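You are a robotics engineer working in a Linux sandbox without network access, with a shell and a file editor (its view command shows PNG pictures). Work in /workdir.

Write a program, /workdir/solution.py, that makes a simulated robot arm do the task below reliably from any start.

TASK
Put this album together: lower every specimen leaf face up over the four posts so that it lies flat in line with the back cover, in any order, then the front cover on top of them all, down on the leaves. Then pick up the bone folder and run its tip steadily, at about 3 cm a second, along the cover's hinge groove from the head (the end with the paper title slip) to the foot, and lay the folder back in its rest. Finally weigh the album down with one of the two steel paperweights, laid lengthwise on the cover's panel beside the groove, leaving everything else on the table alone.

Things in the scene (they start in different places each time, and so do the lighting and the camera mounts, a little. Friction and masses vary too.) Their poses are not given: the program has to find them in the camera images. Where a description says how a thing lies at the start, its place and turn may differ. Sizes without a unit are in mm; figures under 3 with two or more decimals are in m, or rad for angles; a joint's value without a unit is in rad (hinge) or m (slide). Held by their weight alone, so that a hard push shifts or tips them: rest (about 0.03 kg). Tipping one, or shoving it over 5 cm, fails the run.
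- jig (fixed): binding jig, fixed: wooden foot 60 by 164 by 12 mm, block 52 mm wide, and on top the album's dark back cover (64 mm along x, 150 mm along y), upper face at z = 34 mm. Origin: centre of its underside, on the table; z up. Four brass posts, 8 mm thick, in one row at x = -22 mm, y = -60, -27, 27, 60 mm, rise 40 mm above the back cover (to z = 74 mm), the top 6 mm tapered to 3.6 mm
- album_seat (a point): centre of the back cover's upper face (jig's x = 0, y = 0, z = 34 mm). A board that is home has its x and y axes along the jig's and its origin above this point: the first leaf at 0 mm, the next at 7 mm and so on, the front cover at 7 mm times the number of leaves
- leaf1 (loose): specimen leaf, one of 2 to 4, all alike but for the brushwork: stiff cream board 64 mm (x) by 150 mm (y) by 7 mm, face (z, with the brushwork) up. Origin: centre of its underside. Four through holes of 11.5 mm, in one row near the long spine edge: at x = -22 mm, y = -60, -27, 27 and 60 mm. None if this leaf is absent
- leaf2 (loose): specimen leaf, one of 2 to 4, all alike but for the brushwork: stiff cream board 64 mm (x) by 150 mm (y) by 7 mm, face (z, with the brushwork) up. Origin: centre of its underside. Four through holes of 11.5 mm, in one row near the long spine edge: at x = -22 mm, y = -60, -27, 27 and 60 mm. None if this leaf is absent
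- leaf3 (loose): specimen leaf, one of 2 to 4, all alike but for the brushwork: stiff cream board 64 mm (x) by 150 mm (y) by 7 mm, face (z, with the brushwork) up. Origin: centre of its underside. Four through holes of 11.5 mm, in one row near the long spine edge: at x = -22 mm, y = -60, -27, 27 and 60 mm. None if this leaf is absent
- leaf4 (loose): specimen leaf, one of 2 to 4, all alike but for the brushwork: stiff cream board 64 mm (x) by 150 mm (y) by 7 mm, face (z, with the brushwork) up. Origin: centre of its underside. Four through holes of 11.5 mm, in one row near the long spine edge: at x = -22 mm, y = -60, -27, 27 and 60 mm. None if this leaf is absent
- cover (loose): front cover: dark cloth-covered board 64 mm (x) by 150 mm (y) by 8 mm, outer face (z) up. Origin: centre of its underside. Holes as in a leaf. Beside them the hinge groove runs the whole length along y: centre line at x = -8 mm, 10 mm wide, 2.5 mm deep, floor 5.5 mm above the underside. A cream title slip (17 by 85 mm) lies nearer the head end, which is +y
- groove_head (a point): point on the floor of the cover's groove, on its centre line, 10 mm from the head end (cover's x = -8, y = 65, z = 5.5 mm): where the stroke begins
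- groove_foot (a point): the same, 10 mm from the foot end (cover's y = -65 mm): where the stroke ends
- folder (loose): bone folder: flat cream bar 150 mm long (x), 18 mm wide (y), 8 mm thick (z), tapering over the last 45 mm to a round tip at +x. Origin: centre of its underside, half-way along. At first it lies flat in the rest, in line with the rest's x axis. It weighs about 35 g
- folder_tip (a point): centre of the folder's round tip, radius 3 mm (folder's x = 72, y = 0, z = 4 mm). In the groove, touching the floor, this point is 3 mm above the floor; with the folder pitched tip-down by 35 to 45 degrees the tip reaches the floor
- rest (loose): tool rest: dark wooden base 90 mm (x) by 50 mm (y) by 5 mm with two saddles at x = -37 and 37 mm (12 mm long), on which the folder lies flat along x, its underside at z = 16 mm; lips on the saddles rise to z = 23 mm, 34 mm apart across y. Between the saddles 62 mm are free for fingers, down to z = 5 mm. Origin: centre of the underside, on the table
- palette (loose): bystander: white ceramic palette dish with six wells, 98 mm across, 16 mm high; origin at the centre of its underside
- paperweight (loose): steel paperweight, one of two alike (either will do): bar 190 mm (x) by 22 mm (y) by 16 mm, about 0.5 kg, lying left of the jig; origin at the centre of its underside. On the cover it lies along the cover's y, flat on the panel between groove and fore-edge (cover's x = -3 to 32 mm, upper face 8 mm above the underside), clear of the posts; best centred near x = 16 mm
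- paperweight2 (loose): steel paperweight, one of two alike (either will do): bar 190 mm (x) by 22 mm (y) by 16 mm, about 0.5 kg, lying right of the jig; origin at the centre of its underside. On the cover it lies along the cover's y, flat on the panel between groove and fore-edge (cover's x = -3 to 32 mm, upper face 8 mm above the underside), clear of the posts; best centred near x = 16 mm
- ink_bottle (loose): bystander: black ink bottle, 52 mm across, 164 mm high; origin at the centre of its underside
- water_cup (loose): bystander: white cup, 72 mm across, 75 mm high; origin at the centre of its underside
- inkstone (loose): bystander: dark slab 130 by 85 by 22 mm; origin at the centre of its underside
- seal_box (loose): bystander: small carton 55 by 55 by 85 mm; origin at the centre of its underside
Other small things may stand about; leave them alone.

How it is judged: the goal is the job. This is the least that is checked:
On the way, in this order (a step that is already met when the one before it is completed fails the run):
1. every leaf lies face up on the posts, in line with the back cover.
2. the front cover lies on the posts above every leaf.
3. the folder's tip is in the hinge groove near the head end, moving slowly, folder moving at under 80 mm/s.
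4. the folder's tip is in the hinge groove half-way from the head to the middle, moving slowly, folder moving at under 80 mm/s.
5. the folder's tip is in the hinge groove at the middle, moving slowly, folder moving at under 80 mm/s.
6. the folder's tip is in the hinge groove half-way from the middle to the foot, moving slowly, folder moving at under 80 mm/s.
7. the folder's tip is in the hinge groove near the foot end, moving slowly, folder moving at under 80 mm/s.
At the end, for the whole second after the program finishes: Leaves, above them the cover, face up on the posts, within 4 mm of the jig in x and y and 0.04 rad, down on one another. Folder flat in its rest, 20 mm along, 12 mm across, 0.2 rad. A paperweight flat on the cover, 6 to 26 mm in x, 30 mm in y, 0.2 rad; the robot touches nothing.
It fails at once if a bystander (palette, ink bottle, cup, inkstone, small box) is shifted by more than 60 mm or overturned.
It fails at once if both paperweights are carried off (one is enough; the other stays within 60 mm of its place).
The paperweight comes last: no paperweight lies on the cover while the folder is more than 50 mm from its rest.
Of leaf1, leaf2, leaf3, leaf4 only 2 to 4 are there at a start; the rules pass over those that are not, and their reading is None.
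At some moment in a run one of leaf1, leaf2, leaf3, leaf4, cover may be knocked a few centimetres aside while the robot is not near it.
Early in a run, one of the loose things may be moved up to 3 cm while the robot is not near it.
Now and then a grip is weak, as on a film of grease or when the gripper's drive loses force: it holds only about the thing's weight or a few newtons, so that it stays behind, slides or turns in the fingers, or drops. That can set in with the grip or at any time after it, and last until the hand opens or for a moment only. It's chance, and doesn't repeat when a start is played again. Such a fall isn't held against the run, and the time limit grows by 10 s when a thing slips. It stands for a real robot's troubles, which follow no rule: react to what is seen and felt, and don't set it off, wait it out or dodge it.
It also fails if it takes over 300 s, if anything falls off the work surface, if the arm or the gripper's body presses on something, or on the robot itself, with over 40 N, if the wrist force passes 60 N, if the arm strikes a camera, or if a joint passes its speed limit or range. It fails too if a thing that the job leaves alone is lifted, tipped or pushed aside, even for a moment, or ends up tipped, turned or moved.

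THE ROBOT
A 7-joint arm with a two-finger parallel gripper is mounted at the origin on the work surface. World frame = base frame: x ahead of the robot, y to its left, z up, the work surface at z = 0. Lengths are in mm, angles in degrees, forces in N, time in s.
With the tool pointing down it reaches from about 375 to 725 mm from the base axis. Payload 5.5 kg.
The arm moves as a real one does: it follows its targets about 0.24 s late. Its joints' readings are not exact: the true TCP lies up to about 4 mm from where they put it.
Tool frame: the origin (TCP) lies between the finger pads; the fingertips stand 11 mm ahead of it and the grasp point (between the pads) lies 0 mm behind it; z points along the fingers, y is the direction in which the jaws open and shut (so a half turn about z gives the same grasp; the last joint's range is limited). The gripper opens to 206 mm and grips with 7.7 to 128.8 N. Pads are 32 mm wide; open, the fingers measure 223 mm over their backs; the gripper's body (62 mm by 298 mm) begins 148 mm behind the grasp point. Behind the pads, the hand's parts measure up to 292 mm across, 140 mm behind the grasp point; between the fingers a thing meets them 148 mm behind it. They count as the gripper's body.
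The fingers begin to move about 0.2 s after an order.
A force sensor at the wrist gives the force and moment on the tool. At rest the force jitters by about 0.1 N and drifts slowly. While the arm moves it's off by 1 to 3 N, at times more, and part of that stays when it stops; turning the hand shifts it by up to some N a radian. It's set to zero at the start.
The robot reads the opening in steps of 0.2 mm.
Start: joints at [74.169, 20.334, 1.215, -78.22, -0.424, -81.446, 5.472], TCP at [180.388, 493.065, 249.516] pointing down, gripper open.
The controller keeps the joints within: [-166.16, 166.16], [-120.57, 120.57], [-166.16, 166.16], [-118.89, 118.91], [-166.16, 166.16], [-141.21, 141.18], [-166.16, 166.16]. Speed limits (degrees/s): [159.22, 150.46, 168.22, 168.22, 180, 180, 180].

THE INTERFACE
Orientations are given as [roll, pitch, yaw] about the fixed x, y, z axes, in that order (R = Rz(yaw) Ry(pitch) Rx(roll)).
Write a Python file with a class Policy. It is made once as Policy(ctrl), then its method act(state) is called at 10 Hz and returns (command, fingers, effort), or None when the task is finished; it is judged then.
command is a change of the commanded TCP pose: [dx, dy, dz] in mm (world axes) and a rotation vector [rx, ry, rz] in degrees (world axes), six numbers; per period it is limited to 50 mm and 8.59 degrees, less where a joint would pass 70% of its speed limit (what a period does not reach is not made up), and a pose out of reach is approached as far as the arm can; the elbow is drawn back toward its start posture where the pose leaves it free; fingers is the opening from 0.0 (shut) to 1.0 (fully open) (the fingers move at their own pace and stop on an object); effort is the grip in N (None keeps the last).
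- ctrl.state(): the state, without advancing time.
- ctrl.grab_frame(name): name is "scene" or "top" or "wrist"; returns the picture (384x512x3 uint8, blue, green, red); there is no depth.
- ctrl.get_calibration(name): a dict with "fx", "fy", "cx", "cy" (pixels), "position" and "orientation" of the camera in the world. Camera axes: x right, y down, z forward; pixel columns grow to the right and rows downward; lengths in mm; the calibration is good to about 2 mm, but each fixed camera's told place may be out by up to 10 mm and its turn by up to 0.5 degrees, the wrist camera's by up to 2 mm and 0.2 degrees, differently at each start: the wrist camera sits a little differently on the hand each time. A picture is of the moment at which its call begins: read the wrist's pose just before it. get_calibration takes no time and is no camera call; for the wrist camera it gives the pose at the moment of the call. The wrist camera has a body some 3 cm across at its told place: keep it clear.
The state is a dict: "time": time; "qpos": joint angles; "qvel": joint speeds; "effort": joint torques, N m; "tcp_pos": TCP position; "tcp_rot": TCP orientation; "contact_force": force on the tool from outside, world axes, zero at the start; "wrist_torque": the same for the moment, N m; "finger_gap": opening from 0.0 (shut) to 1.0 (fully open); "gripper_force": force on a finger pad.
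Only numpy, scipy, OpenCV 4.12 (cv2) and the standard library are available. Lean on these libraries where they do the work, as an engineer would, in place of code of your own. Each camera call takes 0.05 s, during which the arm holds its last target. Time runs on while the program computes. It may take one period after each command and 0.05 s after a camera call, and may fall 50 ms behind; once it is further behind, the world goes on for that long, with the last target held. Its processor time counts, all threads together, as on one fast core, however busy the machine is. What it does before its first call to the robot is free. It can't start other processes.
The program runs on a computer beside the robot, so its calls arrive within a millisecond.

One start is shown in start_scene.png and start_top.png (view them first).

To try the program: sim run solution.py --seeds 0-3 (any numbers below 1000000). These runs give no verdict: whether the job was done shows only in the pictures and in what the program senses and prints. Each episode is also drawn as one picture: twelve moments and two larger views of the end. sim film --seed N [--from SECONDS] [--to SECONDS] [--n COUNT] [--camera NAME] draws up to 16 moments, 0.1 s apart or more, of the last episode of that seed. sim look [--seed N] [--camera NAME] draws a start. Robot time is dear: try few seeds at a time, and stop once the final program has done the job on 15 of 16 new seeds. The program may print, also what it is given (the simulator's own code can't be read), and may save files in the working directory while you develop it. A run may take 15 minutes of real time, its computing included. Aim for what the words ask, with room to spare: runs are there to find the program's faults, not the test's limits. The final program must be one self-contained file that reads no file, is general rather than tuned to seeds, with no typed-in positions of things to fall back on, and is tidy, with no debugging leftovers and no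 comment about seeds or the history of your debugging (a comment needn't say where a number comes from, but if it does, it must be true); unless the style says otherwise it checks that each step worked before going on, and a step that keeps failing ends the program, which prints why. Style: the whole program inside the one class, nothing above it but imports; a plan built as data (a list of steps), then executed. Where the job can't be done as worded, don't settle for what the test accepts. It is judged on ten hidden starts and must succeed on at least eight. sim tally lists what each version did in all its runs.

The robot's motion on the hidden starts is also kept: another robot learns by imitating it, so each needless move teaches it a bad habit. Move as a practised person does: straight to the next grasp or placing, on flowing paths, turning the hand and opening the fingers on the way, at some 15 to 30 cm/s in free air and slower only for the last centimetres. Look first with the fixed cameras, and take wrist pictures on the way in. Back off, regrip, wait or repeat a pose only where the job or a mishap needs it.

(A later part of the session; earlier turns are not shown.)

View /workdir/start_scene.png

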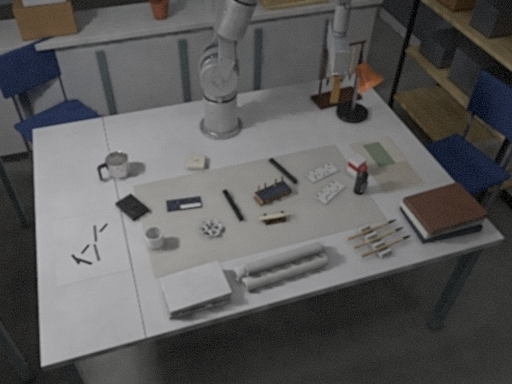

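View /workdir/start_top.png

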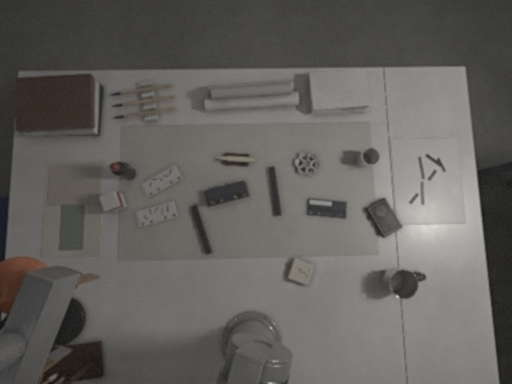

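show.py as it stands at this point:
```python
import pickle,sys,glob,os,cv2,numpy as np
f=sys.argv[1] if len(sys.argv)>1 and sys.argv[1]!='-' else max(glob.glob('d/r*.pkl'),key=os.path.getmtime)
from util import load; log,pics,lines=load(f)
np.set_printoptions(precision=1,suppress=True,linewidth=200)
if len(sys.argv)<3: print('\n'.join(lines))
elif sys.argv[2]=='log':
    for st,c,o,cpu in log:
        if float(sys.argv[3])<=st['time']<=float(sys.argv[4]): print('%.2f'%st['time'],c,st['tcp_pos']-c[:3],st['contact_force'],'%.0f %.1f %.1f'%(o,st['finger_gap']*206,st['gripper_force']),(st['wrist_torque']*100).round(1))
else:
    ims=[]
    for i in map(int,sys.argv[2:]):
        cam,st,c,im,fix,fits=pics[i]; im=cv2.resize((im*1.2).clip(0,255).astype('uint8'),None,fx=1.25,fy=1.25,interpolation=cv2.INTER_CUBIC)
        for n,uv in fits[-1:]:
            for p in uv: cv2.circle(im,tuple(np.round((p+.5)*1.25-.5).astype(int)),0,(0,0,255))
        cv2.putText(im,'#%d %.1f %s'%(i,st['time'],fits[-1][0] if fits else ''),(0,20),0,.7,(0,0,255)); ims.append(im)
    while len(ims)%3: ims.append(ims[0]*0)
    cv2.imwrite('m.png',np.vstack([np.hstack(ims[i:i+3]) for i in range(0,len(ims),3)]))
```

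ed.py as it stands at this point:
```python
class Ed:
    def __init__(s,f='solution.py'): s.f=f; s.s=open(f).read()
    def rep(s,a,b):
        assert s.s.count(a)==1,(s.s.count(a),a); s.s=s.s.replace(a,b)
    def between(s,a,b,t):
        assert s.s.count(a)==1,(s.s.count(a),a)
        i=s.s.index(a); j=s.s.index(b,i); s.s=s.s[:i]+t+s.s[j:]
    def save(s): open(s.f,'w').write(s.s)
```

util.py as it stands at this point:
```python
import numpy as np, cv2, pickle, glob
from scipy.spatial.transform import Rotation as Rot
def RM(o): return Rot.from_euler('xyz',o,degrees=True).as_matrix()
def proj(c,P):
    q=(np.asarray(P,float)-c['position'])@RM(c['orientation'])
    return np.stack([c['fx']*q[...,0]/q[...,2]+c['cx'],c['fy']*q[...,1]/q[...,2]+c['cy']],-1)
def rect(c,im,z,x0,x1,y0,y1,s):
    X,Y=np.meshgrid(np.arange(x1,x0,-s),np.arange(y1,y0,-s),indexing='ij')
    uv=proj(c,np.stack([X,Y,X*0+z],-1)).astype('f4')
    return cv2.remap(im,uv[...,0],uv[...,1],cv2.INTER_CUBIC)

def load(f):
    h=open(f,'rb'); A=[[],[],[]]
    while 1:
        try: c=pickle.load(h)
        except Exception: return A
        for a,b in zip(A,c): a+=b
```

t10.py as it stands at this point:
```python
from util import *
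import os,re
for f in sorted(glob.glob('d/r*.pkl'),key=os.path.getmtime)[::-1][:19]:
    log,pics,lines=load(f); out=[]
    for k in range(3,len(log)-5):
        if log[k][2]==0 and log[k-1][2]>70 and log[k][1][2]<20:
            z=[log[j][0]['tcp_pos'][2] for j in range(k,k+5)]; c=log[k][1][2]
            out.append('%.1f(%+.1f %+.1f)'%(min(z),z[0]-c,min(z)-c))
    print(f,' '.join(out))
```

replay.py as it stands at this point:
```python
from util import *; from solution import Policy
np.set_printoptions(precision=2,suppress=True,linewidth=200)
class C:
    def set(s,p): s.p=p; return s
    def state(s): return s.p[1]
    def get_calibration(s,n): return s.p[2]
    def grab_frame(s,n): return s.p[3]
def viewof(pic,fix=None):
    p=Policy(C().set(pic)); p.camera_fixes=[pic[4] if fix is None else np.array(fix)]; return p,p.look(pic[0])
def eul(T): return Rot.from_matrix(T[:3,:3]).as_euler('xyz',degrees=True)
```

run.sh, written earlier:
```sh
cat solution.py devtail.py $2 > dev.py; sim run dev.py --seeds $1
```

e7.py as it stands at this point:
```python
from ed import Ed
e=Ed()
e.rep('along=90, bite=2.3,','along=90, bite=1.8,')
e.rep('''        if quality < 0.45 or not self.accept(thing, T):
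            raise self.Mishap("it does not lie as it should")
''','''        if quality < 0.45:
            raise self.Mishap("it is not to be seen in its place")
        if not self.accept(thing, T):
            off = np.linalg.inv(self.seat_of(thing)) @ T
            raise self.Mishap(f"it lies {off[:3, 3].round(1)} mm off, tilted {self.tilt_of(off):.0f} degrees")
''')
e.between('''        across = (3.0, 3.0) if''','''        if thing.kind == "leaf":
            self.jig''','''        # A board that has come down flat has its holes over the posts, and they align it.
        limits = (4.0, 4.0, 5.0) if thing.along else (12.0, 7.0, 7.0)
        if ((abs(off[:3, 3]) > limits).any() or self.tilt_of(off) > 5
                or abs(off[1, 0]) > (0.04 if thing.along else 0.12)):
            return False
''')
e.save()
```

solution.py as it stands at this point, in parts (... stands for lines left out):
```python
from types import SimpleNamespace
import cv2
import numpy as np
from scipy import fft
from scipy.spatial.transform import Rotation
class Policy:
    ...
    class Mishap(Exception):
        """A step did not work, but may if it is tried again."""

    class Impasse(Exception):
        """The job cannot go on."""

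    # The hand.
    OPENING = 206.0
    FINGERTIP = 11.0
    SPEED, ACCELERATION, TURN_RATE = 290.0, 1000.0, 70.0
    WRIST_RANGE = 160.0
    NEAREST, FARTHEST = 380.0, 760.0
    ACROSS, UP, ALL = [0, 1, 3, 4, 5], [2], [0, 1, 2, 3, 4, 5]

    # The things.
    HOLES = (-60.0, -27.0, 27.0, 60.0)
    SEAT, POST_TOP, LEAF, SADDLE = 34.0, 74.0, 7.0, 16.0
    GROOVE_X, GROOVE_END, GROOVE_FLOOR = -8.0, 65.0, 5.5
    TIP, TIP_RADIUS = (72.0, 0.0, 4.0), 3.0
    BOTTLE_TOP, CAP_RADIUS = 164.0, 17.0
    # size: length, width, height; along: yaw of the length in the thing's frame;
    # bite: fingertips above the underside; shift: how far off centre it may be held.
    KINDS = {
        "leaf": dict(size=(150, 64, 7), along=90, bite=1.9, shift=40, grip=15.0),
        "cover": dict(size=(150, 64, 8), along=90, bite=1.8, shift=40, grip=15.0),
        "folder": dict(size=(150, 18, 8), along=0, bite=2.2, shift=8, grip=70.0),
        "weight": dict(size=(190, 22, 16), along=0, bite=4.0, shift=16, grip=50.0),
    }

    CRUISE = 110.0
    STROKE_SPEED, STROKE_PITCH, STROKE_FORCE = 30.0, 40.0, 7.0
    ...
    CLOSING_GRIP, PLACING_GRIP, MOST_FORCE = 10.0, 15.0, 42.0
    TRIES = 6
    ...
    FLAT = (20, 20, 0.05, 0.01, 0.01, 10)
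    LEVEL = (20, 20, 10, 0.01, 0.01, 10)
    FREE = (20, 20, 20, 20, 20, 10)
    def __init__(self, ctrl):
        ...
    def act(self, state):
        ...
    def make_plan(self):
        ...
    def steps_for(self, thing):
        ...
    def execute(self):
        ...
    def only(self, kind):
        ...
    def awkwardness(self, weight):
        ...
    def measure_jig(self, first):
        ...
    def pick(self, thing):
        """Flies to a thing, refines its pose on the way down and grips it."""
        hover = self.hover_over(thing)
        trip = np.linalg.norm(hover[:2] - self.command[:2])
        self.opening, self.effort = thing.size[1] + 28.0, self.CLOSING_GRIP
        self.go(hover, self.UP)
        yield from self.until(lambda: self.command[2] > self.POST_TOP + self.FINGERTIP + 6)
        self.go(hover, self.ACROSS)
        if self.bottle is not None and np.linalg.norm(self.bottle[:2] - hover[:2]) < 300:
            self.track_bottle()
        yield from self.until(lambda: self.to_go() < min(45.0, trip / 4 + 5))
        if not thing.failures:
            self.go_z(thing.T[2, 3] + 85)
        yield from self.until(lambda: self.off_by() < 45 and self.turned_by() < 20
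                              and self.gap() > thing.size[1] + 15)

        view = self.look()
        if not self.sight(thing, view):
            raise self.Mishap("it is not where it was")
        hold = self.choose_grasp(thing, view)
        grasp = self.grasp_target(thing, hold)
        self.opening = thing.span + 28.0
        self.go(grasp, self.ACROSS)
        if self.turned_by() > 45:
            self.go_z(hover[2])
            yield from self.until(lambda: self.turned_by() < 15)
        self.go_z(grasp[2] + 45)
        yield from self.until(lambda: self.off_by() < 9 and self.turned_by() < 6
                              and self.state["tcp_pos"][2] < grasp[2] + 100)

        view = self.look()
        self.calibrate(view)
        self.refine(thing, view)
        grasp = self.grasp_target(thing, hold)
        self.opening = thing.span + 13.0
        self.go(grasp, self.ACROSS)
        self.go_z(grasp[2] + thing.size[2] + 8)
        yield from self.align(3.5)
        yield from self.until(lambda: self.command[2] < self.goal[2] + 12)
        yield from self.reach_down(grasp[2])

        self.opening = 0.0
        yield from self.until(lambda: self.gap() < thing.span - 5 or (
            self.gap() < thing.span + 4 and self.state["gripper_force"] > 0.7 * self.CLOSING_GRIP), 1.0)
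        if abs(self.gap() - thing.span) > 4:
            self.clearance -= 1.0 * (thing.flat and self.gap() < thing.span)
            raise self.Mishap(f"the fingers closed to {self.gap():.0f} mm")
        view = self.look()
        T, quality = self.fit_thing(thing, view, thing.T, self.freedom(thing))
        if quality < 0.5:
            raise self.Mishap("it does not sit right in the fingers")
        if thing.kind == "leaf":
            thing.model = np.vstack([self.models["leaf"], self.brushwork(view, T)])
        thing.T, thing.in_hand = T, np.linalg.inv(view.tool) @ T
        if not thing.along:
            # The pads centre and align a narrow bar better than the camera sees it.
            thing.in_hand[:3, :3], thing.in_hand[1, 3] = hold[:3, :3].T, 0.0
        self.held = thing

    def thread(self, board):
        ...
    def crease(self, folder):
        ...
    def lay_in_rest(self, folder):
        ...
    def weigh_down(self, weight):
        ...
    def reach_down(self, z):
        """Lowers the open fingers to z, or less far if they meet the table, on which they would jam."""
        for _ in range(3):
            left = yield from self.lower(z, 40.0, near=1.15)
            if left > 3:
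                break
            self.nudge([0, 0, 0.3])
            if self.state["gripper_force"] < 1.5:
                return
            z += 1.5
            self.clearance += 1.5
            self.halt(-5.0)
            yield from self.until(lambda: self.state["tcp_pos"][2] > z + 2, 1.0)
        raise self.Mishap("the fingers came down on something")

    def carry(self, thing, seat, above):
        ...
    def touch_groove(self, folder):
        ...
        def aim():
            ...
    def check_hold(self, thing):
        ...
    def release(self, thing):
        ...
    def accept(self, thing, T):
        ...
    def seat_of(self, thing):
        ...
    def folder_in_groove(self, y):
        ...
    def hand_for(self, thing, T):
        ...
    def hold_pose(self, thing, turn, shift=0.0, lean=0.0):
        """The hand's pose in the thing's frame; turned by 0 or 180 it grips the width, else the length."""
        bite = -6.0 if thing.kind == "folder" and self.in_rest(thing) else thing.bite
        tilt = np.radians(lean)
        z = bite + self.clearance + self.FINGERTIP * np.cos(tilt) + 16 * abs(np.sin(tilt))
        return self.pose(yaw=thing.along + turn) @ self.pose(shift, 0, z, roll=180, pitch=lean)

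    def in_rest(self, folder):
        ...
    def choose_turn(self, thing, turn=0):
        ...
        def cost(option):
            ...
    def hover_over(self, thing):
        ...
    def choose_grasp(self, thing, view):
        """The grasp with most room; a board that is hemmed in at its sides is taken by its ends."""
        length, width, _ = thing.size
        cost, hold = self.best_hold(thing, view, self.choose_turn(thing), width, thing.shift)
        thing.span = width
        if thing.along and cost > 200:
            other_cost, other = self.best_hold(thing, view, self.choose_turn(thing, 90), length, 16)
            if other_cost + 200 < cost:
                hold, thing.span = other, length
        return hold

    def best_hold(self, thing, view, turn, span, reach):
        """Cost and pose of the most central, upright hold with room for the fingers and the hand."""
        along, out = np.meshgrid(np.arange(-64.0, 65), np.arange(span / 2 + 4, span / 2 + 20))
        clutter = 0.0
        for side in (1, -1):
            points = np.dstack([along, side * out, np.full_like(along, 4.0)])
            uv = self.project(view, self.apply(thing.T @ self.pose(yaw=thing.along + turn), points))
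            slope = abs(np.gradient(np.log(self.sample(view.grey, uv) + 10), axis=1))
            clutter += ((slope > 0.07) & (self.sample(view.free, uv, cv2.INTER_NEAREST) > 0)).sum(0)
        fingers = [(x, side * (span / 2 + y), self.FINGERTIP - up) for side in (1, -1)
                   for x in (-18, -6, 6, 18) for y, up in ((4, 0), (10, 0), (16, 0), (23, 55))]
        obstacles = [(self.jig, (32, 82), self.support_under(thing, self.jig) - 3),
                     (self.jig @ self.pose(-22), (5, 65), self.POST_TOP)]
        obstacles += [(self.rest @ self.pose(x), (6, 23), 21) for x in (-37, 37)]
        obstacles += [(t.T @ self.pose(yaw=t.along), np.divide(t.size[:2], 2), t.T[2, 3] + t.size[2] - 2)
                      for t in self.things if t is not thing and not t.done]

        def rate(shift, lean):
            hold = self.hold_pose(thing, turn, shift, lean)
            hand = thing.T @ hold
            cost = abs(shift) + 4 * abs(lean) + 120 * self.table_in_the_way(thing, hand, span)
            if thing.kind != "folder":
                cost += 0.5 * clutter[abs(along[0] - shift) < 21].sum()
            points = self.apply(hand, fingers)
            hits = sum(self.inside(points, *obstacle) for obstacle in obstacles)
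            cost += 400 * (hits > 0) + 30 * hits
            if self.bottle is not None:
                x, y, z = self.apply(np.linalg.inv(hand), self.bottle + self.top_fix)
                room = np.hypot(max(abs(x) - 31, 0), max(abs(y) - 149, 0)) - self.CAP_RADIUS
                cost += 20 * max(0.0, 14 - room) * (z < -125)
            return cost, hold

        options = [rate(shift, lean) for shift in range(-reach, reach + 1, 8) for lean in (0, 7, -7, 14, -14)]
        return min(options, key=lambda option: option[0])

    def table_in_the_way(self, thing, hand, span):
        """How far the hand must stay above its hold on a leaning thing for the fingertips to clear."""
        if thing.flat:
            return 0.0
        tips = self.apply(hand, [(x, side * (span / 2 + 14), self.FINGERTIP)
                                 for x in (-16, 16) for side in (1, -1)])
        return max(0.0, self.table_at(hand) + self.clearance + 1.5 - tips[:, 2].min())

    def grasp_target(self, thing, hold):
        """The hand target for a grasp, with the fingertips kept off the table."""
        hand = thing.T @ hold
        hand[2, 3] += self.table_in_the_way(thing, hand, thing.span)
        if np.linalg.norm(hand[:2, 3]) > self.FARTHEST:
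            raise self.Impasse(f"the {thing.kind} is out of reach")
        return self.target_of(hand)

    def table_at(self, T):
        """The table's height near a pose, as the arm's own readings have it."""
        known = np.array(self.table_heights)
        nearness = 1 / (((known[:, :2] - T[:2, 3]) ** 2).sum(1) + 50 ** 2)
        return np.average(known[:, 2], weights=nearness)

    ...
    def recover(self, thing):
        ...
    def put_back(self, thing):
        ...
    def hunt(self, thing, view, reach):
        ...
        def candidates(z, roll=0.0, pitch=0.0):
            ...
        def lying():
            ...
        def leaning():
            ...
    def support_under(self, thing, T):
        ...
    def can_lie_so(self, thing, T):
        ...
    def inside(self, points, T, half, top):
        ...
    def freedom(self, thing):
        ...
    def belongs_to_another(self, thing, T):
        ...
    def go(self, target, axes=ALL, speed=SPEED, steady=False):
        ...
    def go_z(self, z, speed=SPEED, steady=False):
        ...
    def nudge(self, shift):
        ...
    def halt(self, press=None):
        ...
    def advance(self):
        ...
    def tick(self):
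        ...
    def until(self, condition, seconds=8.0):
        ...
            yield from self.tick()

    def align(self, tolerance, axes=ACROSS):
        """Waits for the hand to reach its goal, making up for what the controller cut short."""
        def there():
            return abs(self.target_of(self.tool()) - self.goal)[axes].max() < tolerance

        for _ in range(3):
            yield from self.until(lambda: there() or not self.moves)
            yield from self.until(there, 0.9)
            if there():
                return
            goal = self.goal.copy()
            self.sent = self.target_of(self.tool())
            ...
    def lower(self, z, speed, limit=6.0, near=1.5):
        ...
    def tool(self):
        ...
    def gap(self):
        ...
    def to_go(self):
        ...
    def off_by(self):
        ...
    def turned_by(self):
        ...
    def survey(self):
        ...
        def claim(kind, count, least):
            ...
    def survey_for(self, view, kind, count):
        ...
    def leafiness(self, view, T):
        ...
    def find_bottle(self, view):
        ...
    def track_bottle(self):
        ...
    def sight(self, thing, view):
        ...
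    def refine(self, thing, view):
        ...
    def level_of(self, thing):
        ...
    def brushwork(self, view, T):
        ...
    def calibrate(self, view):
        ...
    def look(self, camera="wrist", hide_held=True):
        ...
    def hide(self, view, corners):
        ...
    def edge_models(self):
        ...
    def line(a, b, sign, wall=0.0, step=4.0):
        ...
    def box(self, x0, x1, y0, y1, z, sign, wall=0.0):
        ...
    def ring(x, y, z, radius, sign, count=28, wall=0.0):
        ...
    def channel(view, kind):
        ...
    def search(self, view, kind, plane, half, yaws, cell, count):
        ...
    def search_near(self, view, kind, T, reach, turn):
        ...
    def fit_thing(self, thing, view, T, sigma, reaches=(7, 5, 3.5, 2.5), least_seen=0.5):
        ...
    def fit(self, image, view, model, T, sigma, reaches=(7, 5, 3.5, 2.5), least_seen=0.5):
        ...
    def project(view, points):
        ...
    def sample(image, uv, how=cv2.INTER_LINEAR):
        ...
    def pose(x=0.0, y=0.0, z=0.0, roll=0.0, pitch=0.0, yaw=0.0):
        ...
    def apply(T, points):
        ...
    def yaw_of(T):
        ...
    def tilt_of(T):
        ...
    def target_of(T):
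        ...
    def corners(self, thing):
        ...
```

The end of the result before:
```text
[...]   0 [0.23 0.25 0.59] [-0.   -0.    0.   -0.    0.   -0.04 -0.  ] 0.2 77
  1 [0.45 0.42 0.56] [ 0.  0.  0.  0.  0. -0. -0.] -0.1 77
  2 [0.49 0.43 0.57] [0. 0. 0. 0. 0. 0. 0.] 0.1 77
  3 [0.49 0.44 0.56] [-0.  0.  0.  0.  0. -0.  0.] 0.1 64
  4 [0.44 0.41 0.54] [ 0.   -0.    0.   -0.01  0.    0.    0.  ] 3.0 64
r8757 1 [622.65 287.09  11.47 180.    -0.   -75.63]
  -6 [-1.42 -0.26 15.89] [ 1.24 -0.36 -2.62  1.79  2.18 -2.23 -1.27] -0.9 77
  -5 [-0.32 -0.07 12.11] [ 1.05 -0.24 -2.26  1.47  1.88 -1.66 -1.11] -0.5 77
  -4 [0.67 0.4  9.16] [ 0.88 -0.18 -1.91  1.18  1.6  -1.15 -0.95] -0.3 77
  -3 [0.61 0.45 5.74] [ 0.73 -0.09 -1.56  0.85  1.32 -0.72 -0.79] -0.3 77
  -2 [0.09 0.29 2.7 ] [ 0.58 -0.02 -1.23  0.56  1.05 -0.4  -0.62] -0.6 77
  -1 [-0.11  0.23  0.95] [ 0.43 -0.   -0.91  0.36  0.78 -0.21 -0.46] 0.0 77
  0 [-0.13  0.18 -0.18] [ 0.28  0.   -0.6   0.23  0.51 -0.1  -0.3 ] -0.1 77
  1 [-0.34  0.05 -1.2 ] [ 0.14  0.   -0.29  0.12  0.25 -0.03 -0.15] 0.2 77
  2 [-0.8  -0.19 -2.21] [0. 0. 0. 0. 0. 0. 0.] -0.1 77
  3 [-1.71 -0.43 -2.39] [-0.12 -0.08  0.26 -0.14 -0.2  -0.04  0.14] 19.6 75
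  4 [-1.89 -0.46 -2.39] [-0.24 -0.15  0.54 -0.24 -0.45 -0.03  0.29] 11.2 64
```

```bash
cd /workdir && cat > bench.py <<'E'

class Policy(Policy):
    def make_plan(s):
        p=super().make_plan(); leaf=p[0][1]; cover=s.only('cover')
        return [p[0],(s.bench,leaf),(s.bench,cover)]
    def grasp_target(s,t,hold):
        g=super().grasp_target(t,hold); a=np.radians(s.lean); g[2]=9.6+s.h+11*np.cos(a)+16*abs(np.sin(a))-11; return g
    def choose_grasp(s,t,v): return s.hold_pose(t,s.choose_turn(t),s.shift,s.lean)
    def bench(s,t):
        for s.h,s.shift,s.lean in ((2.5,0,0),(3.5,0,0),(4.3,0,0),(5.0,0,0),(3,40,0),(2,24,7),(2,24,-7),(1.5,0,14)):
            try:
                yield from s.pick(t); z0=s.state['tcp_pos'][2]; g0=s.gap(); here=s.goal.copy()
                s.go_z(here[2]+60); yield from s.until(lambda: s.state['tcp_pos'][2]>z0+.3); s.effort=15
                yield from s.until(lambda: not s.moves)
                for _ in range(12): yield from s.tick()
                v=s.look(hide_held=False); E=v.tool@t.in_hand; T,q=s.fit_thing(t,v,E,s.FREE); o=np.linalg.inv(E)@T
                print(t.kind,s.h,s.shift,s.lean,'tcp %.1f gap %.1f %.1f q %.2f'%(z0,g0,s.gap(),q),o[:3,3],'tilt %.1f'%s.tilt_of(o))
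                s.go_z(here[2]+12); yield from s.until(lambda: not s.moves); yield from s.lower(here[2]+1,30)
            except s.Mishap as w: print(t.kind,s.h,s.shift,s.lean,'%.1f'%s.state['time'],w); t.stayed=False
            s.held=None; s.opening=92.
            for _ in range(4): yield
            s.go_z(100); yield from s.until(lambda: not s.moves)
E
sh run.sh 101 bench.py
```

```text
seed 101: ran (102.91 s, 0.51 s of it while the program computed)
  peaks (forces smoothed over 0.04 s; joint_speed as a share of its limit): {'wrist_N': 19.72, 'joint_speed': 0.38}
  printed:
    d/r14460.pkl
    leaf 2.5 0 0 tcp 12.4 gap 64.0 64.0 q 0.82 [-0.33  0.1   0.54] tilt 2.4
    leaf 3.5 0 0 tcp 13.8 gap 63.8 63.6 q 0.82 [-0.31  0.32  1.36] tilt 2.1
    leaf 4.3 0 0 tcp 14.6 gap 63.4 62.4 q 0.83 [-0.06  0.39  1.28] tilt 3.2
    leaf 5.0 0 0 25.6 it slipped out of the fingers
    leaf 3 40 0 tcp 13.3 gap 64.0 63.8 q 0.85 [ 0.29 -0.83 -1.98] tilt 1.8
    leaf 2 24 7 tcp 14.0 gap 63.8 63.6 q 0.88 [-0.04 -0.6  -1.29] tilt 0.8
    leaf 2 24 -7 tcp 14.1 gap 63.8 63.4 q 0.86 [-0.24  0.01  0.55] tilt 3.5
    leaf 1.5 0 14 49.5 it slipped out of the fingers
    cover 2.5 0 0 tcp 12.0 gap 64.0 64.0 q 0.99 [ 0.09 -0.24 -0.67] tilt 2.0
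    cover 3.5 0 0 tcp 13.8 gap 64.0 63.8 q 0.99 [ 0.04 -0.2  -0.79] tilt 1.5
    cover 4.3 0 0 tcp 14.6 gap 63.8 63.6 q 0.98 [ 0.07 -0.14 -0.79] tilt 1.6
    cover 5.0 0 0 tcp 15.4 gap 63.4 62.4 q 0.99 [ 0.39 -0.06 -0.7 ] tilt 1.1
    cover 3 40 0 80.4 it slipped out of the fingers
    cover 2 24 7 tcp 14.3 gap 64.0 63.8 q 0.98 [ 0.12 -0.81 -1.39] tilt 1.6
    cover 2 24 -7 tcp 14.2 gap 63.8 63.6 q 1.00 [ 0.1  -0.17 -0.63] tilt 1.7
    cover 1.5 0 14 tcp 15.3 gap 63.8 63.6 q 0.86 [ 0.08 -0.68 -1.3 ] tilt 0.8
    101.6 s: album of 0 leaves finished
seed 101 drawn, picture: /workdir/pics/film_50_101.png
1 run
```

```bash
cd /workdir && python3 show.py d/r14460.pkl log 79.3 80.5; python3 show.py d/r14460.pkl log 48.2 49.6;  python3 show.py d/r14460.pkl log 24.4 25.7; sim film --seed 101 --from 79.5 --to 81 --n 16 --camera wrist
```

```text
79.31 [412.3 313.1  12.6 180.    0.   97.4] [1.1 0.7 8.3] [-0.5  0.1  0.6] 77 77.0 0.0 [ 2.2 -0.6  1.6]
79.41 [412.3 313.1  12.6 180.    0.   97.4] [0.4 0.4 4.9] [-0.5  0.8 -0.3] 77 77.0 0.0 [0.2 0.2 0.6]
79.51 [412.3 313.1  12.6 180.    0.   97.4] [0.  0.2 2.3] [ 0.1 -0.2  0.4] 77 77.0 0.0 [-0.1 -1.1  1.6]
79.61 [412.3 313.1  12.9 180.    0.   97.4] [-0.   0.3  0.8] [-0.4  0.2 -0.1] 0 77.0 0.0 [0.4 0.4 3.4]
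79.71 [412.3 313.1  12.9 180.    0.   97.4] [0.2 0.6 0.5] [-0.2  0.3  0. ] 0 77.0 0.0 [ 0.8 -0.7  3. ]
79.81 [412.3 313.1  12.9 180.    0.   97.4] [0.2 0.7 0.5] [-0.2 -0.2  0. ] 0 77.0 0.0 [ 0.4 -0.5  1.6]
79.91 [412.3 313.1  16.9 180.    0.   97.4] [ 0.2  0.8 -3.6] [-0.5 -0.  -0.1] 0 64.0 9.8 [-2.6 -6.2  4.3]
80.06 [412.3 313.1  27.9 180.    0.   97.4] [  0.1   0.8 -14.6] [-0.2 -0.5  0.8] 0 64.0 10.0 [-10.   -7.7   2.7]
80.16 [412.3 313.1  42.9 180.    0.   97.4] [  0.1   0.8 -29.6] [-0.5 -0.2  0.2] 0 64.0 5.1 [-6.4 -2.2 -0.1]
80.26 [412.3 313.1  57.9 180.    0.   97.4] [ -2.5  -0.8 -43.4] [-0.7  0.4 -1.9] 0 64.0 5.0 [-0.1 -2.8  3. ]
80.36 [412.3 313.1  68.9 180.    0.   97.4] [ -4.9  -1.9 -46. ] [-0.1  0.5 -2.7] 92 31.5 0.0 [-2.5 -1.9  1.4]
80.46 [412.3 313.1  72.9 180.    0.   97.4] [ -3.    1.1 -34.9] [-1.5 -1.  -0.7] 92 4.0 0.0 [ 0.3 -0.1  1.6]
48.21 [ 332.6 -308.5   15.6  180.    14.    67.8] [ 0.7 -1.1 12. ] [ 0.2 -0.5  0.3] 77 77.0 0.0 [ 52.3 -22.3   1.7]
48.31 [ 332.6 -308.5   14.6  180.    14.    67.8] [ 1.  -1.1  9.8] [ 0.3 -0.6  0.8] 77 77.0 0.0 [ 51.9 -21.4   2.3]
48.41 [ 332.6 -308.5   14.6  180.    14.    67.8] [ 0.3 -0.3  5.9] [-0.6  0.   0.2] 77 77.0 0.0 [ 54.6 -20.8  -0.3]
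48.51 [ 332.6 -308.5   14.6  180.    14.    67.8] [-0.2  0.1  2.8] [-0.3  0.3 -0.7] 77 77.0 0.0 [ 54.6 -18.4   1.7]
48.61 [ 332.6 -308.5   14.6  180.    14.    67.8] [-0.2  0.2  1.3] [-0.2  0.1 -0.4] 77 77.0 0.0 [ 55.  -20.1   1.5]
48.71 [ 332.6 -308.5   14.9  180.    14.    67.8] [-0.   0.3  0.5] [-0.2 -0.1  0.3] 0 77.0 0.0 [ 53.7 -19.7   0.9]
48.81 [ 332.6 -308.5   14.9  180.    14.    67.8] [0.  0.3 0.4] [-0.4 -0.   0.1] 0 77.0 0.0 [ 53.4 -21.3   1.6]
48.91 [ 332.6 -308.5   14.9  180.    14.    67.8] [-0.2  0.5  0.3] [-0.1 -0.3  0.4] 0 77.0 0.0 [ 53.6 -19.7   0.3]
49.01 [ 332.6 -308.5   19.   180.    14.    67.8] [-0.4  0.6 -3.8] [-0.4 -0.   1.2] 0 63.8 10.1 [ 45.1 -21.3   2.1]
49.16 [ 332.6 -308.5   29.9  180.    14.    67.8] [ -0.8   0.7 -14.8] [ 0.6 -0.3 -0.3] 0 63.6 10.0 [ 52.9 -27.9   2.1]
49.26 [ 332.6 -308.5   44.9  180.    14.    67.8] [ -0.8   0.9 -29.8] [-1.3  0.  -0.5] 0 64.1 1.8 [ 54.6 -13.2  -1.2]
49.36 [ 332.6 -308.5   59.9  180.    14.    67.8] [ -2.7   1.4 -42.5] [ 0.2 -0.8 -1.7] 0 63.8 1.6 [ 57.8 -20.    0.4]
49.46 [ 332.6 -308.5   70.9  180.    14.    67.8] [ -3.1   1.4 -44. ] [-0.5  0.3 -0.5] 92 29.6 0.0 [ 56.9 -16.2  -1. ]
49.56 [ 332.6 -308.5   74.9  180.    14.    67.8] [ -0.6   0.4 -33.8] [-1.2 -1.3 -0.1] 92 3.6 0.0 [ 51.2 -21.1   1.1]
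24.46 [ 323.2 -304.7   14.6  180.     0.    68. ] [ 1.1 -0.6 11.8] [-0.2 -0.7 -0.4] 77 77.0 0.0 [ 1.  -2.8  0.8]
24.56 [ 323.2 -304.7   14.6  180.     0.    68. ] [ 1.2 -0.7  7.6] [-0.5 -0.8  0.1] 77 77.0 0.0 [1.8 0.3 1.2]
24.66 [ 323.2 -304.7   14.6  180.     0.    68. ] [ 0.4 -0.2  4. ] [-0.1 -0.  -0.4] 77 77.0 0.0 [4.  2.  1.2]
24.76 [ 323.2 -304.7   14.6  180.     0.    68. ] [-0.1  0.1  2. ] [-0.1  0.5 -0.3] 77 77.0 0.0 [3.8 3.2 0.5]
24.86 [ 323.2 -304.7   14.6  180.     0.    68. ] [0.1 0.1 1.2] [-0.2  0.3 -0.1] 77 77.0 0.0 [0.9 2.5 1.8]
24.96 [ 323.2 -304.7   14.9  180.     0.    68. ] [ 0.4 -0.   0.7] [-0.3 -0.2  0.1] 0 77.0 0.0 [1.8 0.7 0.2]
25.06 [ 323.2 -304.7   14.9  180.     0.    68. ] [0.4 0.1 0.5] [-0.2  0.3  0.2] 0 77.0 0.0 [2.1 1.5 0.2]
25.16 [ 323.2 -304.7   14.9  180.     0.    68. ] [0.3 0.2 0.4] [-0.2  0.1  0.1] 0 77.0 0.0 [2.5 3.2 0.6]
25.26 [ 323.2 -304.7   18.9  180.     0.    68. ] [ 0.3  0.2 -3.6] [0.1 1.2 9. ] 0 61.9 10.6 [ -2.4 -59.3   2.1]
25.41 [ 323.2 -304.7   29.9  180.     0.    68. ] [  0.3   0.2 -14.5] [-1.8  2.3 19.2] 0 61.2 20.3 [62.5 30.3  0.1]
25.51 [ 323.2 -304.7   44.9  180.     0.    68. ] [  0.3   0.2 -29.5] [-1.6  2.4 19.3] 0 61.2 20.3 [62.9 28.5  0.6]
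25.61 [ 323.2 -304.7   59.9  180.     0.    68. ] [ -1.4   2.  -43.3] [-0.6 -0.4 -0.4] 92 57.0 0.9 [ 9.1 42.3  1.5]
picture: /workdir/pics/part_6_101.png
```

```bash
cd /workdir && cat > e8.py <<'E'
from ed import Ed
e=Ed()
e.rep('along=90, bite=1.9,','along=90, bite=2.0,')
e.rep('along=90, bite=1.8,','along=90, bite=2.3,')
e.rep('''    FINGERTIP = 11.0
''','''    FINGERTIP = 11.0
    TABLE = -1.4  # the fingertips' height, by the arm's readings, when they touch the table
''')
e.rep('''        tilt = np.radians(lean)
        z = bite + self.clearance + self.FINGERTIP * np.cos(tilt) + 16 * abs(np.sin(tilt))
''','''        # A leaning pad holds with one corner, so it bites a little deeper.
        tilt = np.radians(lean)
        z = bite - 0.06 * abs(lean) + self.FINGERTIP * np.cos(tilt) + 16 * abs(np.sin(tilt))
''')
e.rep('self.table_at(hand) + self.clearance + 1.5 - tips','self.table_at(hand) + 1.5 - tips')
e.rep('''        hand[2, 3] += self.table_in_the_way(thing, hand, thing.span)
''','''        # The camera's heights are less sure than the arm's, so they count for the smaller part.
        camera_error = 0.6 * (self.table_at(thing.T) - self.TABLE)
        hand[2, 3] += self.table_in_the_way(thing, hand, thing.span) + self.clearance - camera_error
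''')
e.rep('''        for _ in range(3):
            left = yield from self.lower(z, 40.0, near=1.15)''','''        # While the elbow is still being drawn back, the hand can sink below its target.
        z += min(0.4 * abs(self.state["qvel"][2]), 1.3)
        for _ in range(3):
            left = yield from self.lower(z, 40.0, near=1.15)''')
e.rep('''        self.opening = thing.span + 28.0
        self.go(grasp, self.ACROSS)
        if self.turned_by() > 45:
            self.go_z(hover[2])
            yield from self.until(lambda: self.turned_by() < 15)
''','''        self.go(grasp, self.ACROSS)
        if self.turned_by() > 45:
            self.go_z(hover[2])
            yield from self.until(lambda: self.turned_by() < 25)
            self.opening = thing.span + 28.0
            yield from self.until(lambda: self.gap() > thing.span)
''')
e.rep('cost = abs(shift) + 4 * abs(lean) +','cost = abs(shift) + 0.45 * lean ** 2 +')
e.rep('''"""The table's height near a pose, as the arm's own readings have it."""''','''"""The table's height near a pose, as the wrist camera has measured it."""''')
e.save()
E
python3 e8.py; python3 - <<'E'
from util import *
log,pics,lines=load('d/r9334.pkl')
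ks=[k for k in range(3,len(log)-5) if log[k][2]==0 and log[k-1][2]>25]
for k in ks: print([round(log[j][0]['qvel'][2],2) for j in range(k-11,k+1)],[round(log[j][1][2],1) for j in range(k-11,k-6)])
E
sh run.sh 105,106 | tee out.txt; python3 t10.py | head -2;  for f in $(grep -o 'd/r[0-9]*.pkl' out.txt); do python3 show.py $f | grep "hold\|accept\|fit pick" | cut -c1-170; done
```

```text
[np.float64(2.08), np.float64(1.74), np.float64(1.97), np.float64(2.13), np.float64(2.11), np.float64(1.99), np.float64(1.96), np.float64(1.91), np.float64(1.85), np.float64(1.78), np.float64(1.67), np.float64(1.58)] [np.float64(43.0), np.float64(32.4), np.float64(27.1), np.float64(24.3), np.float64(20.6)]
[np.float64(-0.06), np.float64(-2.12), np.float64(-3.71), np.float64(-3.02), np.float64(-2.32), np.float64(-2.06), np.float64(-2.13), np.float64(-1.98), np.float64(-1.92), np.float64(-1.72), np.float64(-1.69), np.float64(-1.62)] [np.float64(42.9), np.float64(32.4), np.float64(27.0), np.float64(24.2), np.float64(20.5)]
[np.float64(0.82), np.float64(0.07), np.float64(0.02), np.float64(-0.02), np.float64(-1.7), np.float64(-2.54), np.float64(-1.62), np.float64(-1.0), np.float64(-0.97), np.float64(-0.95), np.float64(-0.8), np.float64(-0.68)] [np.float64(46.8), np.float64(36.4), np.float64(31.4), np.float64(29.2), np.float64(26.0)]
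[np.float64(-1.92), np.float64(-1.15), np.float64(-1.63), np.float64(-1.93), np.float64(-1.45), np.float64(-0.89), np.float64(-0.8), np.float64(-0.77), np.float64(-0.66), np.float64(-0.58), np.float64(-0.47), np.float64(-0.37)] [np.float64(43.2), np.float64(32.6), np.float64(27.4), np.float64(25.2), np.float64(22.0)]
[np.float64(0.18), np.float64(-0.01), np.float64(0.0), np.float64(-0.03), np.float64(0.03), np.float64(0.0), np.float64(-0.17), np.float64(-0.5), np.float64(-0.25), np.float64(-0.02), np.float64(-0.0), np.float64(0.02)] [np.float64(40.9), np.float64(35.8), np.float64(33.6), np.float64(30.4), np.float64(26.8)]
[np.float64(2.65), np.float64(4.74), np.float64(4.1), np.float64(3.2), np.float64(2.96), np.float64(3.09), np.float64(3.09), np.float64(2.85), np.float64(2.7), np.float64(2.56), np.float64(2.42), np.float64(2.36)] [np.float64(36.3), np.float64(33.7), np.float64(30.3), np.float64(26.6), np.float64(22.9)]
seed 105: ran (51.29 s, 0.49 s of it while the program computed)
  peaks (forces smoothed over 0.04 s; joint_speed as a share of its limit): {'wrist_N': 21.05, 'joint_speed': 0.45}
  printed:
    d/r9334.pkl
    50.0 s: album of 2 leaves finished
seed 106: ran (52.46 s, 0.51 s of it while the program computed)
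  peaks (forces smoothed over 0.04 s; joint_speed as a share of its limit): {'wrist_N': 26.55, 'joint_speed': 0.43}
  printed:
    d/r8086.pkl
    51.2 s: album of 2 leaves finished
seed 105 drawn, picture: /workdir/pics/film_52_105.png
seed 106 drawn, picture: /workdir/pics/film_52_106.png
2 run
d/r9334.pkl 12.1(+0.4 -1.3) 13.5(+0.4 -0.3) 15.6(+0.8 +0.3)
d/r8086.pkl 11.1(+0.3 -1.6) 11.8(+0.6 +0.1) 12.9(+0.7 +0.4)
4.8    hold [ 0.  0. 13.] lean 0
6.6    fit pick #7 q 0.98 [ 583.51 -195.12    0.16] yaw -17.36 tilt 0.0 d [-0.98  0.49  0.  ] rel [ 0.15 -0.35 12.16]
8.3    fit check_hold #8 q 0.91 [541.62  -7.36  95.38] yaw -5.69 tilt 0.5 d [0.04 0.13 0.27] rel [ 0.28 -0.31 11.88]
11.1    accept True [0.2  0.26 1.7 ] yaw -0.10 tilt 0.1
12.8    hold [ 0.  0. 13.] lean 0
14.7    fit pick #12 q 0.98 [342.9  345.31   0.1 ] yaw 4.56 tilt 0.0 d [-1.33  0.24 -0.  ] rel [ 1.34 -0.13 13.37]
16.5    fit check_hold #13 q 0.77 [476.39 158.44  99.48] yaw 1.33 tilt 0.3 d [0.   0.11 0.35] rel [ 1.45 -0.13 13.02]
19.2    accept True [ 0.54  0.33 -0.28] yaw -0.03 tilt 0.1
20.8    hold [ -0. -32.  16.] lean 14
23.0    fit pick #18 q 0.94 [564.75 393.46  -0.4 ] yaw 16.34 tilt 0.0 d [-0.08  0.73 -0.  ] rel [28.53 -0.38 23.69]
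24.7    fit check_hold #19 q 0.92 [533.79 176.24  86.24] yaw 5.22 tilt 13.3 d [ -0.04  -2.81 -10.38] rel [23.29 -0.42 33.07]
27.2    accept True [0.67 0.48 1.78] yaw -0.08 tilt 0.8
27.9    hold [0. 0. 5.] lean 0
29.9    fit pick #23 q 0.95 [645.81  32.2   15.59] yaw 93.13 tilt 0.0 d [-1.53  0.1   0.  ] rel [-1.21 -0.19  5.57]
31.2    fit check_hold #24 q 0.89 [579.61  66.96 130.02] yaw 93.31 tilt 21.9 d [-0.38  0.3  -0.39] rel [-1.59 -0.3   5.96]
38.1    fit check_hold #27 q 0.94 [525.09 -31.92  99.48] yaw 94.65 tilt 40.0 d [ 0.12  0.24 -0.43] rel [-1.09 -0.24  6.01]
39.1    fit check_hold #28 q 0.89 [569.27 -11.2  135.2 ] yaw 93.96 tilt 25.9 d [-0.33  0.25 -0.53] rel [-1.54 -0.25  6.11]
41.6    accept True [0.19 0.24 1.61] yaw 0.28 tilt 0.1
43.2    hold [ 0.  0. 15.] lean 0
45.3    fit pick #33 q 0.97 [557.55 260.31  -0.37] yaw 18.37 tilt 0.0 d [ 0.74  0.35 -0.  ] rel [ 1.37 -0.29 13.87]
47.3    fit check_hold #34 q 0.98 [545.81 138.66  91.57] yaw 68.14 tilt 2.1 d [-0.19  0.2  -1.51] rel [ 1.18 -0.2  15.38]
49.8    accept True [-0.37  1.71  1.74] yaw 0.09 tilt 0.1
5.5    hold [ 0.  0. 13.] lean 0
7.3    fit pick #7 q 1.00 [ 397.71 -381.74   -2.58] yaw -10.04 tilt 0.0 d [-0.82  0.24 -0.  ] rel [-0.63  0.09 13.71]
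9.0    fit check_hold #8 q 0.94 [ 424.31 -172.96   94.11] yaw -4.18 tilt 0.5 d [0.01 0.18 0.31] rel [-0.45  0.09 13.4 ]
11.9    accept True [-0.01  0.12 -0.8 ] yaw -0.12 tilt 1.1
13.2    hold [ 0.  0. 13.] lean 0
15.0    fit pick #12 q 0.98 [459.83 170.83  -1.99] yaw -9.06 tilt 0.0 d [-0.6   0.62 -0.  ] rel [ 0.74  0.03 13.77]
16.5    fit check_hold #13 q 0.92 [449.32  24.38  94.86] yaw -4.31 tilt 0.4 d [-0.06  0.21  0.48] rel [ 0.95 -0.03 13.29]
19.2    accept True [0.39 0.25 0.15] yaw -0.09 tilt 1.0
21.2    hold [ 0.   0.  13.3] lean 0
23.1    fit pick #18 q 0.98 [622.72 238.77  -2.53] yaw 8.41 tilt 0.0 d [ 0.28  0.39 -0.  ] rel [ 0.23 -0.   15.49]
25.2    fit check_hold #19 q 0.98 [486.4    3.72  93.31] yaw 1.39 tilt 0.9 d [ 0.04 -0.09 -0.16] rel [ 0.13  0.03 15.65]
27.8    accept True [0.48 0.01 0.41] yaw -0.07 tilt 0.7
28.7    hold [0. 0. 5.] lean 0
30.5    fit pick #23 q 1.00 [569.99 -85.17  13.72] yaw 77.00 tilt 0.0 d [-0.82  0.37  0.  ] rel [-1.48 -0.1   5.58]
31.7    fit check_hold #24 q 0.91 [505.83 -83.51 126.75] yaw 83.65 tilt 19.3 d [-0.44  0.28 -0.6 ] rel [-1.92 -0.28  6.18]
38.6    fit check_hold #27 q 0.97 [ 436.11 -209.07   98.25] yaw 92.22 tilt 39.4 d [ 0.23  0.01 -0.04] rel [-1.25 -0.01  5.62]
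39.7    fit check_hold #28 q 0.91 [ 496.15 -153.37  137.1 ] yaw 85.03 tilt 22.3 d [-0.38  0.23 -0.51] rel [-1.86 -0.23  6.09]
42.3    accept True [3.58 0.39 1.71] yaw -0.00 tilt 0.2
44.0    hold [ 0.  0. 15.] lean 0
46.2    fit pick #32 q 0.95 [430.26  60.38  -2.16] yaw 171.07 tilt 0.0 d [-0.31 -0.81 -0.  ] rel [ 0.29 -0.1  16.12]
48.4    fit check_hold #33 q 0.95 [449.97 -48.47  92.39] yaw 109.59 tilt 1.8 d [ 0.14  0.05 -1.39] rel [ 0.15  0.05 17.51]
51.0    accept True [-0.08  0.76  0.52] yaw -0.01 tilt 0.3
```

```bash
cd /workdir && python3 - <<'E'
from replay import *
log,pics,lines=load('d/r9334.pkl'); p,v=viewof(pics[6]); print(np.linalg.inv(v.tool)@v.T)
E
cat > e9.py <<'E'
from ed import Ed
e=Ed()
e.rep('''        if thing.along and cost > 200:''','''        if thing.along and cost > 120:''')
e.rep('if other_cost + 200 < cost:','if other_cost + 120 < cost:')
e.rep('''        options = [rate(shift, lean) for shift in range(-reach, reach + 1, 8) for lean in (0, 7, -7, 14, -14)]
''','''        # Leaning further, the pads would hold a thin board by their corners only.
        leans = (0, 7, -7) if thing.along else (0, 7, -7, 14, -14)
        options = [rate(shift, lean) for shift in range(-reach, reach + 1, 8) for lean in leans]
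''')
e.rep('''        # A leaning pad holds with one corner, so it bites a little deeper.
''','''        # A leaning pad has less of the thing in its grip, so it bites a little deeper.
''')
e.save()
E
python3 e9.py; sh run.sh 105 | tee out.txt; python3 show.py d/r9334.pkl | awk '$1>19 && $1<36' | cut -c1-170; sim film --seed 105 --from 19.5 --to 31 --n 16 --camera scene
```

```text
[[  -0.     -0.97   -0.22   83.58]
 [   1.     -0.     -0.     -8.97]
 [  -0.     -0.22    0.97 -247.9 ]
 [   0.      0.      0.      1.  ]]
seed 105: ran (54.3 s, 0.5 s of it while the program computed)
  peaks (forces smoothed over 0.04 s; joint_speed as a share of its limit): {'wrist_N': 21.61, 'joint_speed': 0.44}
  printed:
    d/r9334.pkl
    53.0 s: album of 2 leaves finished
seed 105 drawn, picture: /workdir/pics/film_53_105.png
1 run
19.2    fit release #14 q 0.82 [525.72  86.03  40.77] yaw 0.08 tilt 0.1 d [ 0.56  0.11 -2.8 ] rel [ 1.88  2.07 38.58]
19.2    accept True [ 0.51  0.43 -0.76] yaw -0.14 tilt 0.1
19.2 PICK cover
20.8    fit sight #16 q 0.95 [565.29 393.7   -0.  ] yaw 16.41 tilt 0.0 d [-1.19  2.77 -0.  ] rel [ 43.74  14.85 109.83]
20.8    fit sight #16 q 0.95 [565.29 393.7   -0.  ] yaw 16.41 tilt 0.0 d [ 0.81  0.77 -0.  ] rel [ 43.74  14.85 109.83]
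20.8    hold [ 0.   0.  13.3] lean 0
22.9    fit refine #17 q 0.97 [564.84 393.13  -0.12] yaw 16.16 tilt 0.0 d [-0.59 -0.42  0.53] rel [ -1.81   0.81 111.33]
22.9    fit refine #17 q 0.97 [564.84 393.13  -0.12] yaw 16.16 tilt 0.0 d [-0.59 -0.42  0.  ] rel [ -1.81   0.81 111.33]
24.4    lower left 0.5 dF [1.4  1.64 1.63] err [0.03 0.27 0.46]
24.7    fit pick #18 q 0.97 [565.36 393.18  -0.12] yaw 16.30 tilt 0.0 d [ 0.51 -0.09 -0.  ] rel [ 1.35 -0.04 11.36]
24.7 CARRY cover
26.4    fit check_hold #19 q 0.95 [535.77 178.52  96.55] yaw 5.34 tilt 0.3 d [-0.11  0.02 -0.6 ] rel [ 1.24 -0.07 11.96]
28.3    lower left 1.0 dF [0.27 0.67 1.17] err [0.18 0.36 1.  ]
29.1    fit release #20 q 0.89 [525.44  85.98  48.86] yaw 0.02 tilt 0.3 d [ 0.03  0.02 -0.93] rel [ 2.91 -0.55 35.28]
29.1    accept True [0.22 0.38 0.67] yaw -0.20 tilt 0.3
29.1 PICK folder
30.9    fit sight #21 q 1.00 [646.42  34.03  16.  ] yaw 92.88 tilt 0.0 d [ 1.04 -1.16  0.  ] rel [ 14.56 -15.83  91.16]
30.9    fit sight #21 q 1.00 [646.42  34.03  16.  ] yaw 92.87 tilt 0.0 d [-0.97  0.84  0.  ] rel [ 14.57 -15.83  91.16]
30.9    fit sight #21 q 0.58 [646.43  33.55  16.  ] yaw -90.84 tilt 0.0 d [-0.56  1.14 -0.  ] rel [ 15.03 -15.69  91.16]
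30.9    fit sight #21 q 0.55 [646.42  33.86  16.  ] yaw -87.03 tilt 0.0 d [ 1.13 -0.85  0.  ] rel [ 14.73 -15.78  91.16]
30.9    hold [0. 0. 5.] lean 0
31.1    fit refine #22 q 0.95 [646.46  33.84  15.19] yaw 92.94 tilt 0.0 d [-0.2  -0.04 -0.  ] rel [ 3.67 -6.15 87.68]
32.4    lower left -0.2 dF [1.82 1.08 2.93] err [-0.31  0.26 -0.24]
32.6    fit pick #23 q 1.00 [645.47  33.94  15.19] yaw 93.31 tilt 0.0 d [0.15 0.98 0.  ] rel [ 0.04 -0.16  3.97]
32.6 CARRY folder
33.9    fit check_hold #24 q 0.88 [580.05  68.72 131.12] yaw 93.02 tilt 19.5 d [ 1.26  0.08 -0.39] rel [-1.21  0.08  4.37]
34.2    fit aim #25 q 0.80 [528.25  85.18  48.09] yaw 0.18 tilt 0.0 d [ 2.81 -0.8  -0.11] rel [-41.9    4.52  76.7 ]
35.1    fit aim #26 q 0.87 [529.06  85.47  48.16] yaw 0.27 tilt 0.0 d [0.81 0.29 0.07] rel [-32.27  -4.48  52.87]
picture: /workdir/pics/part_7_105.png
```

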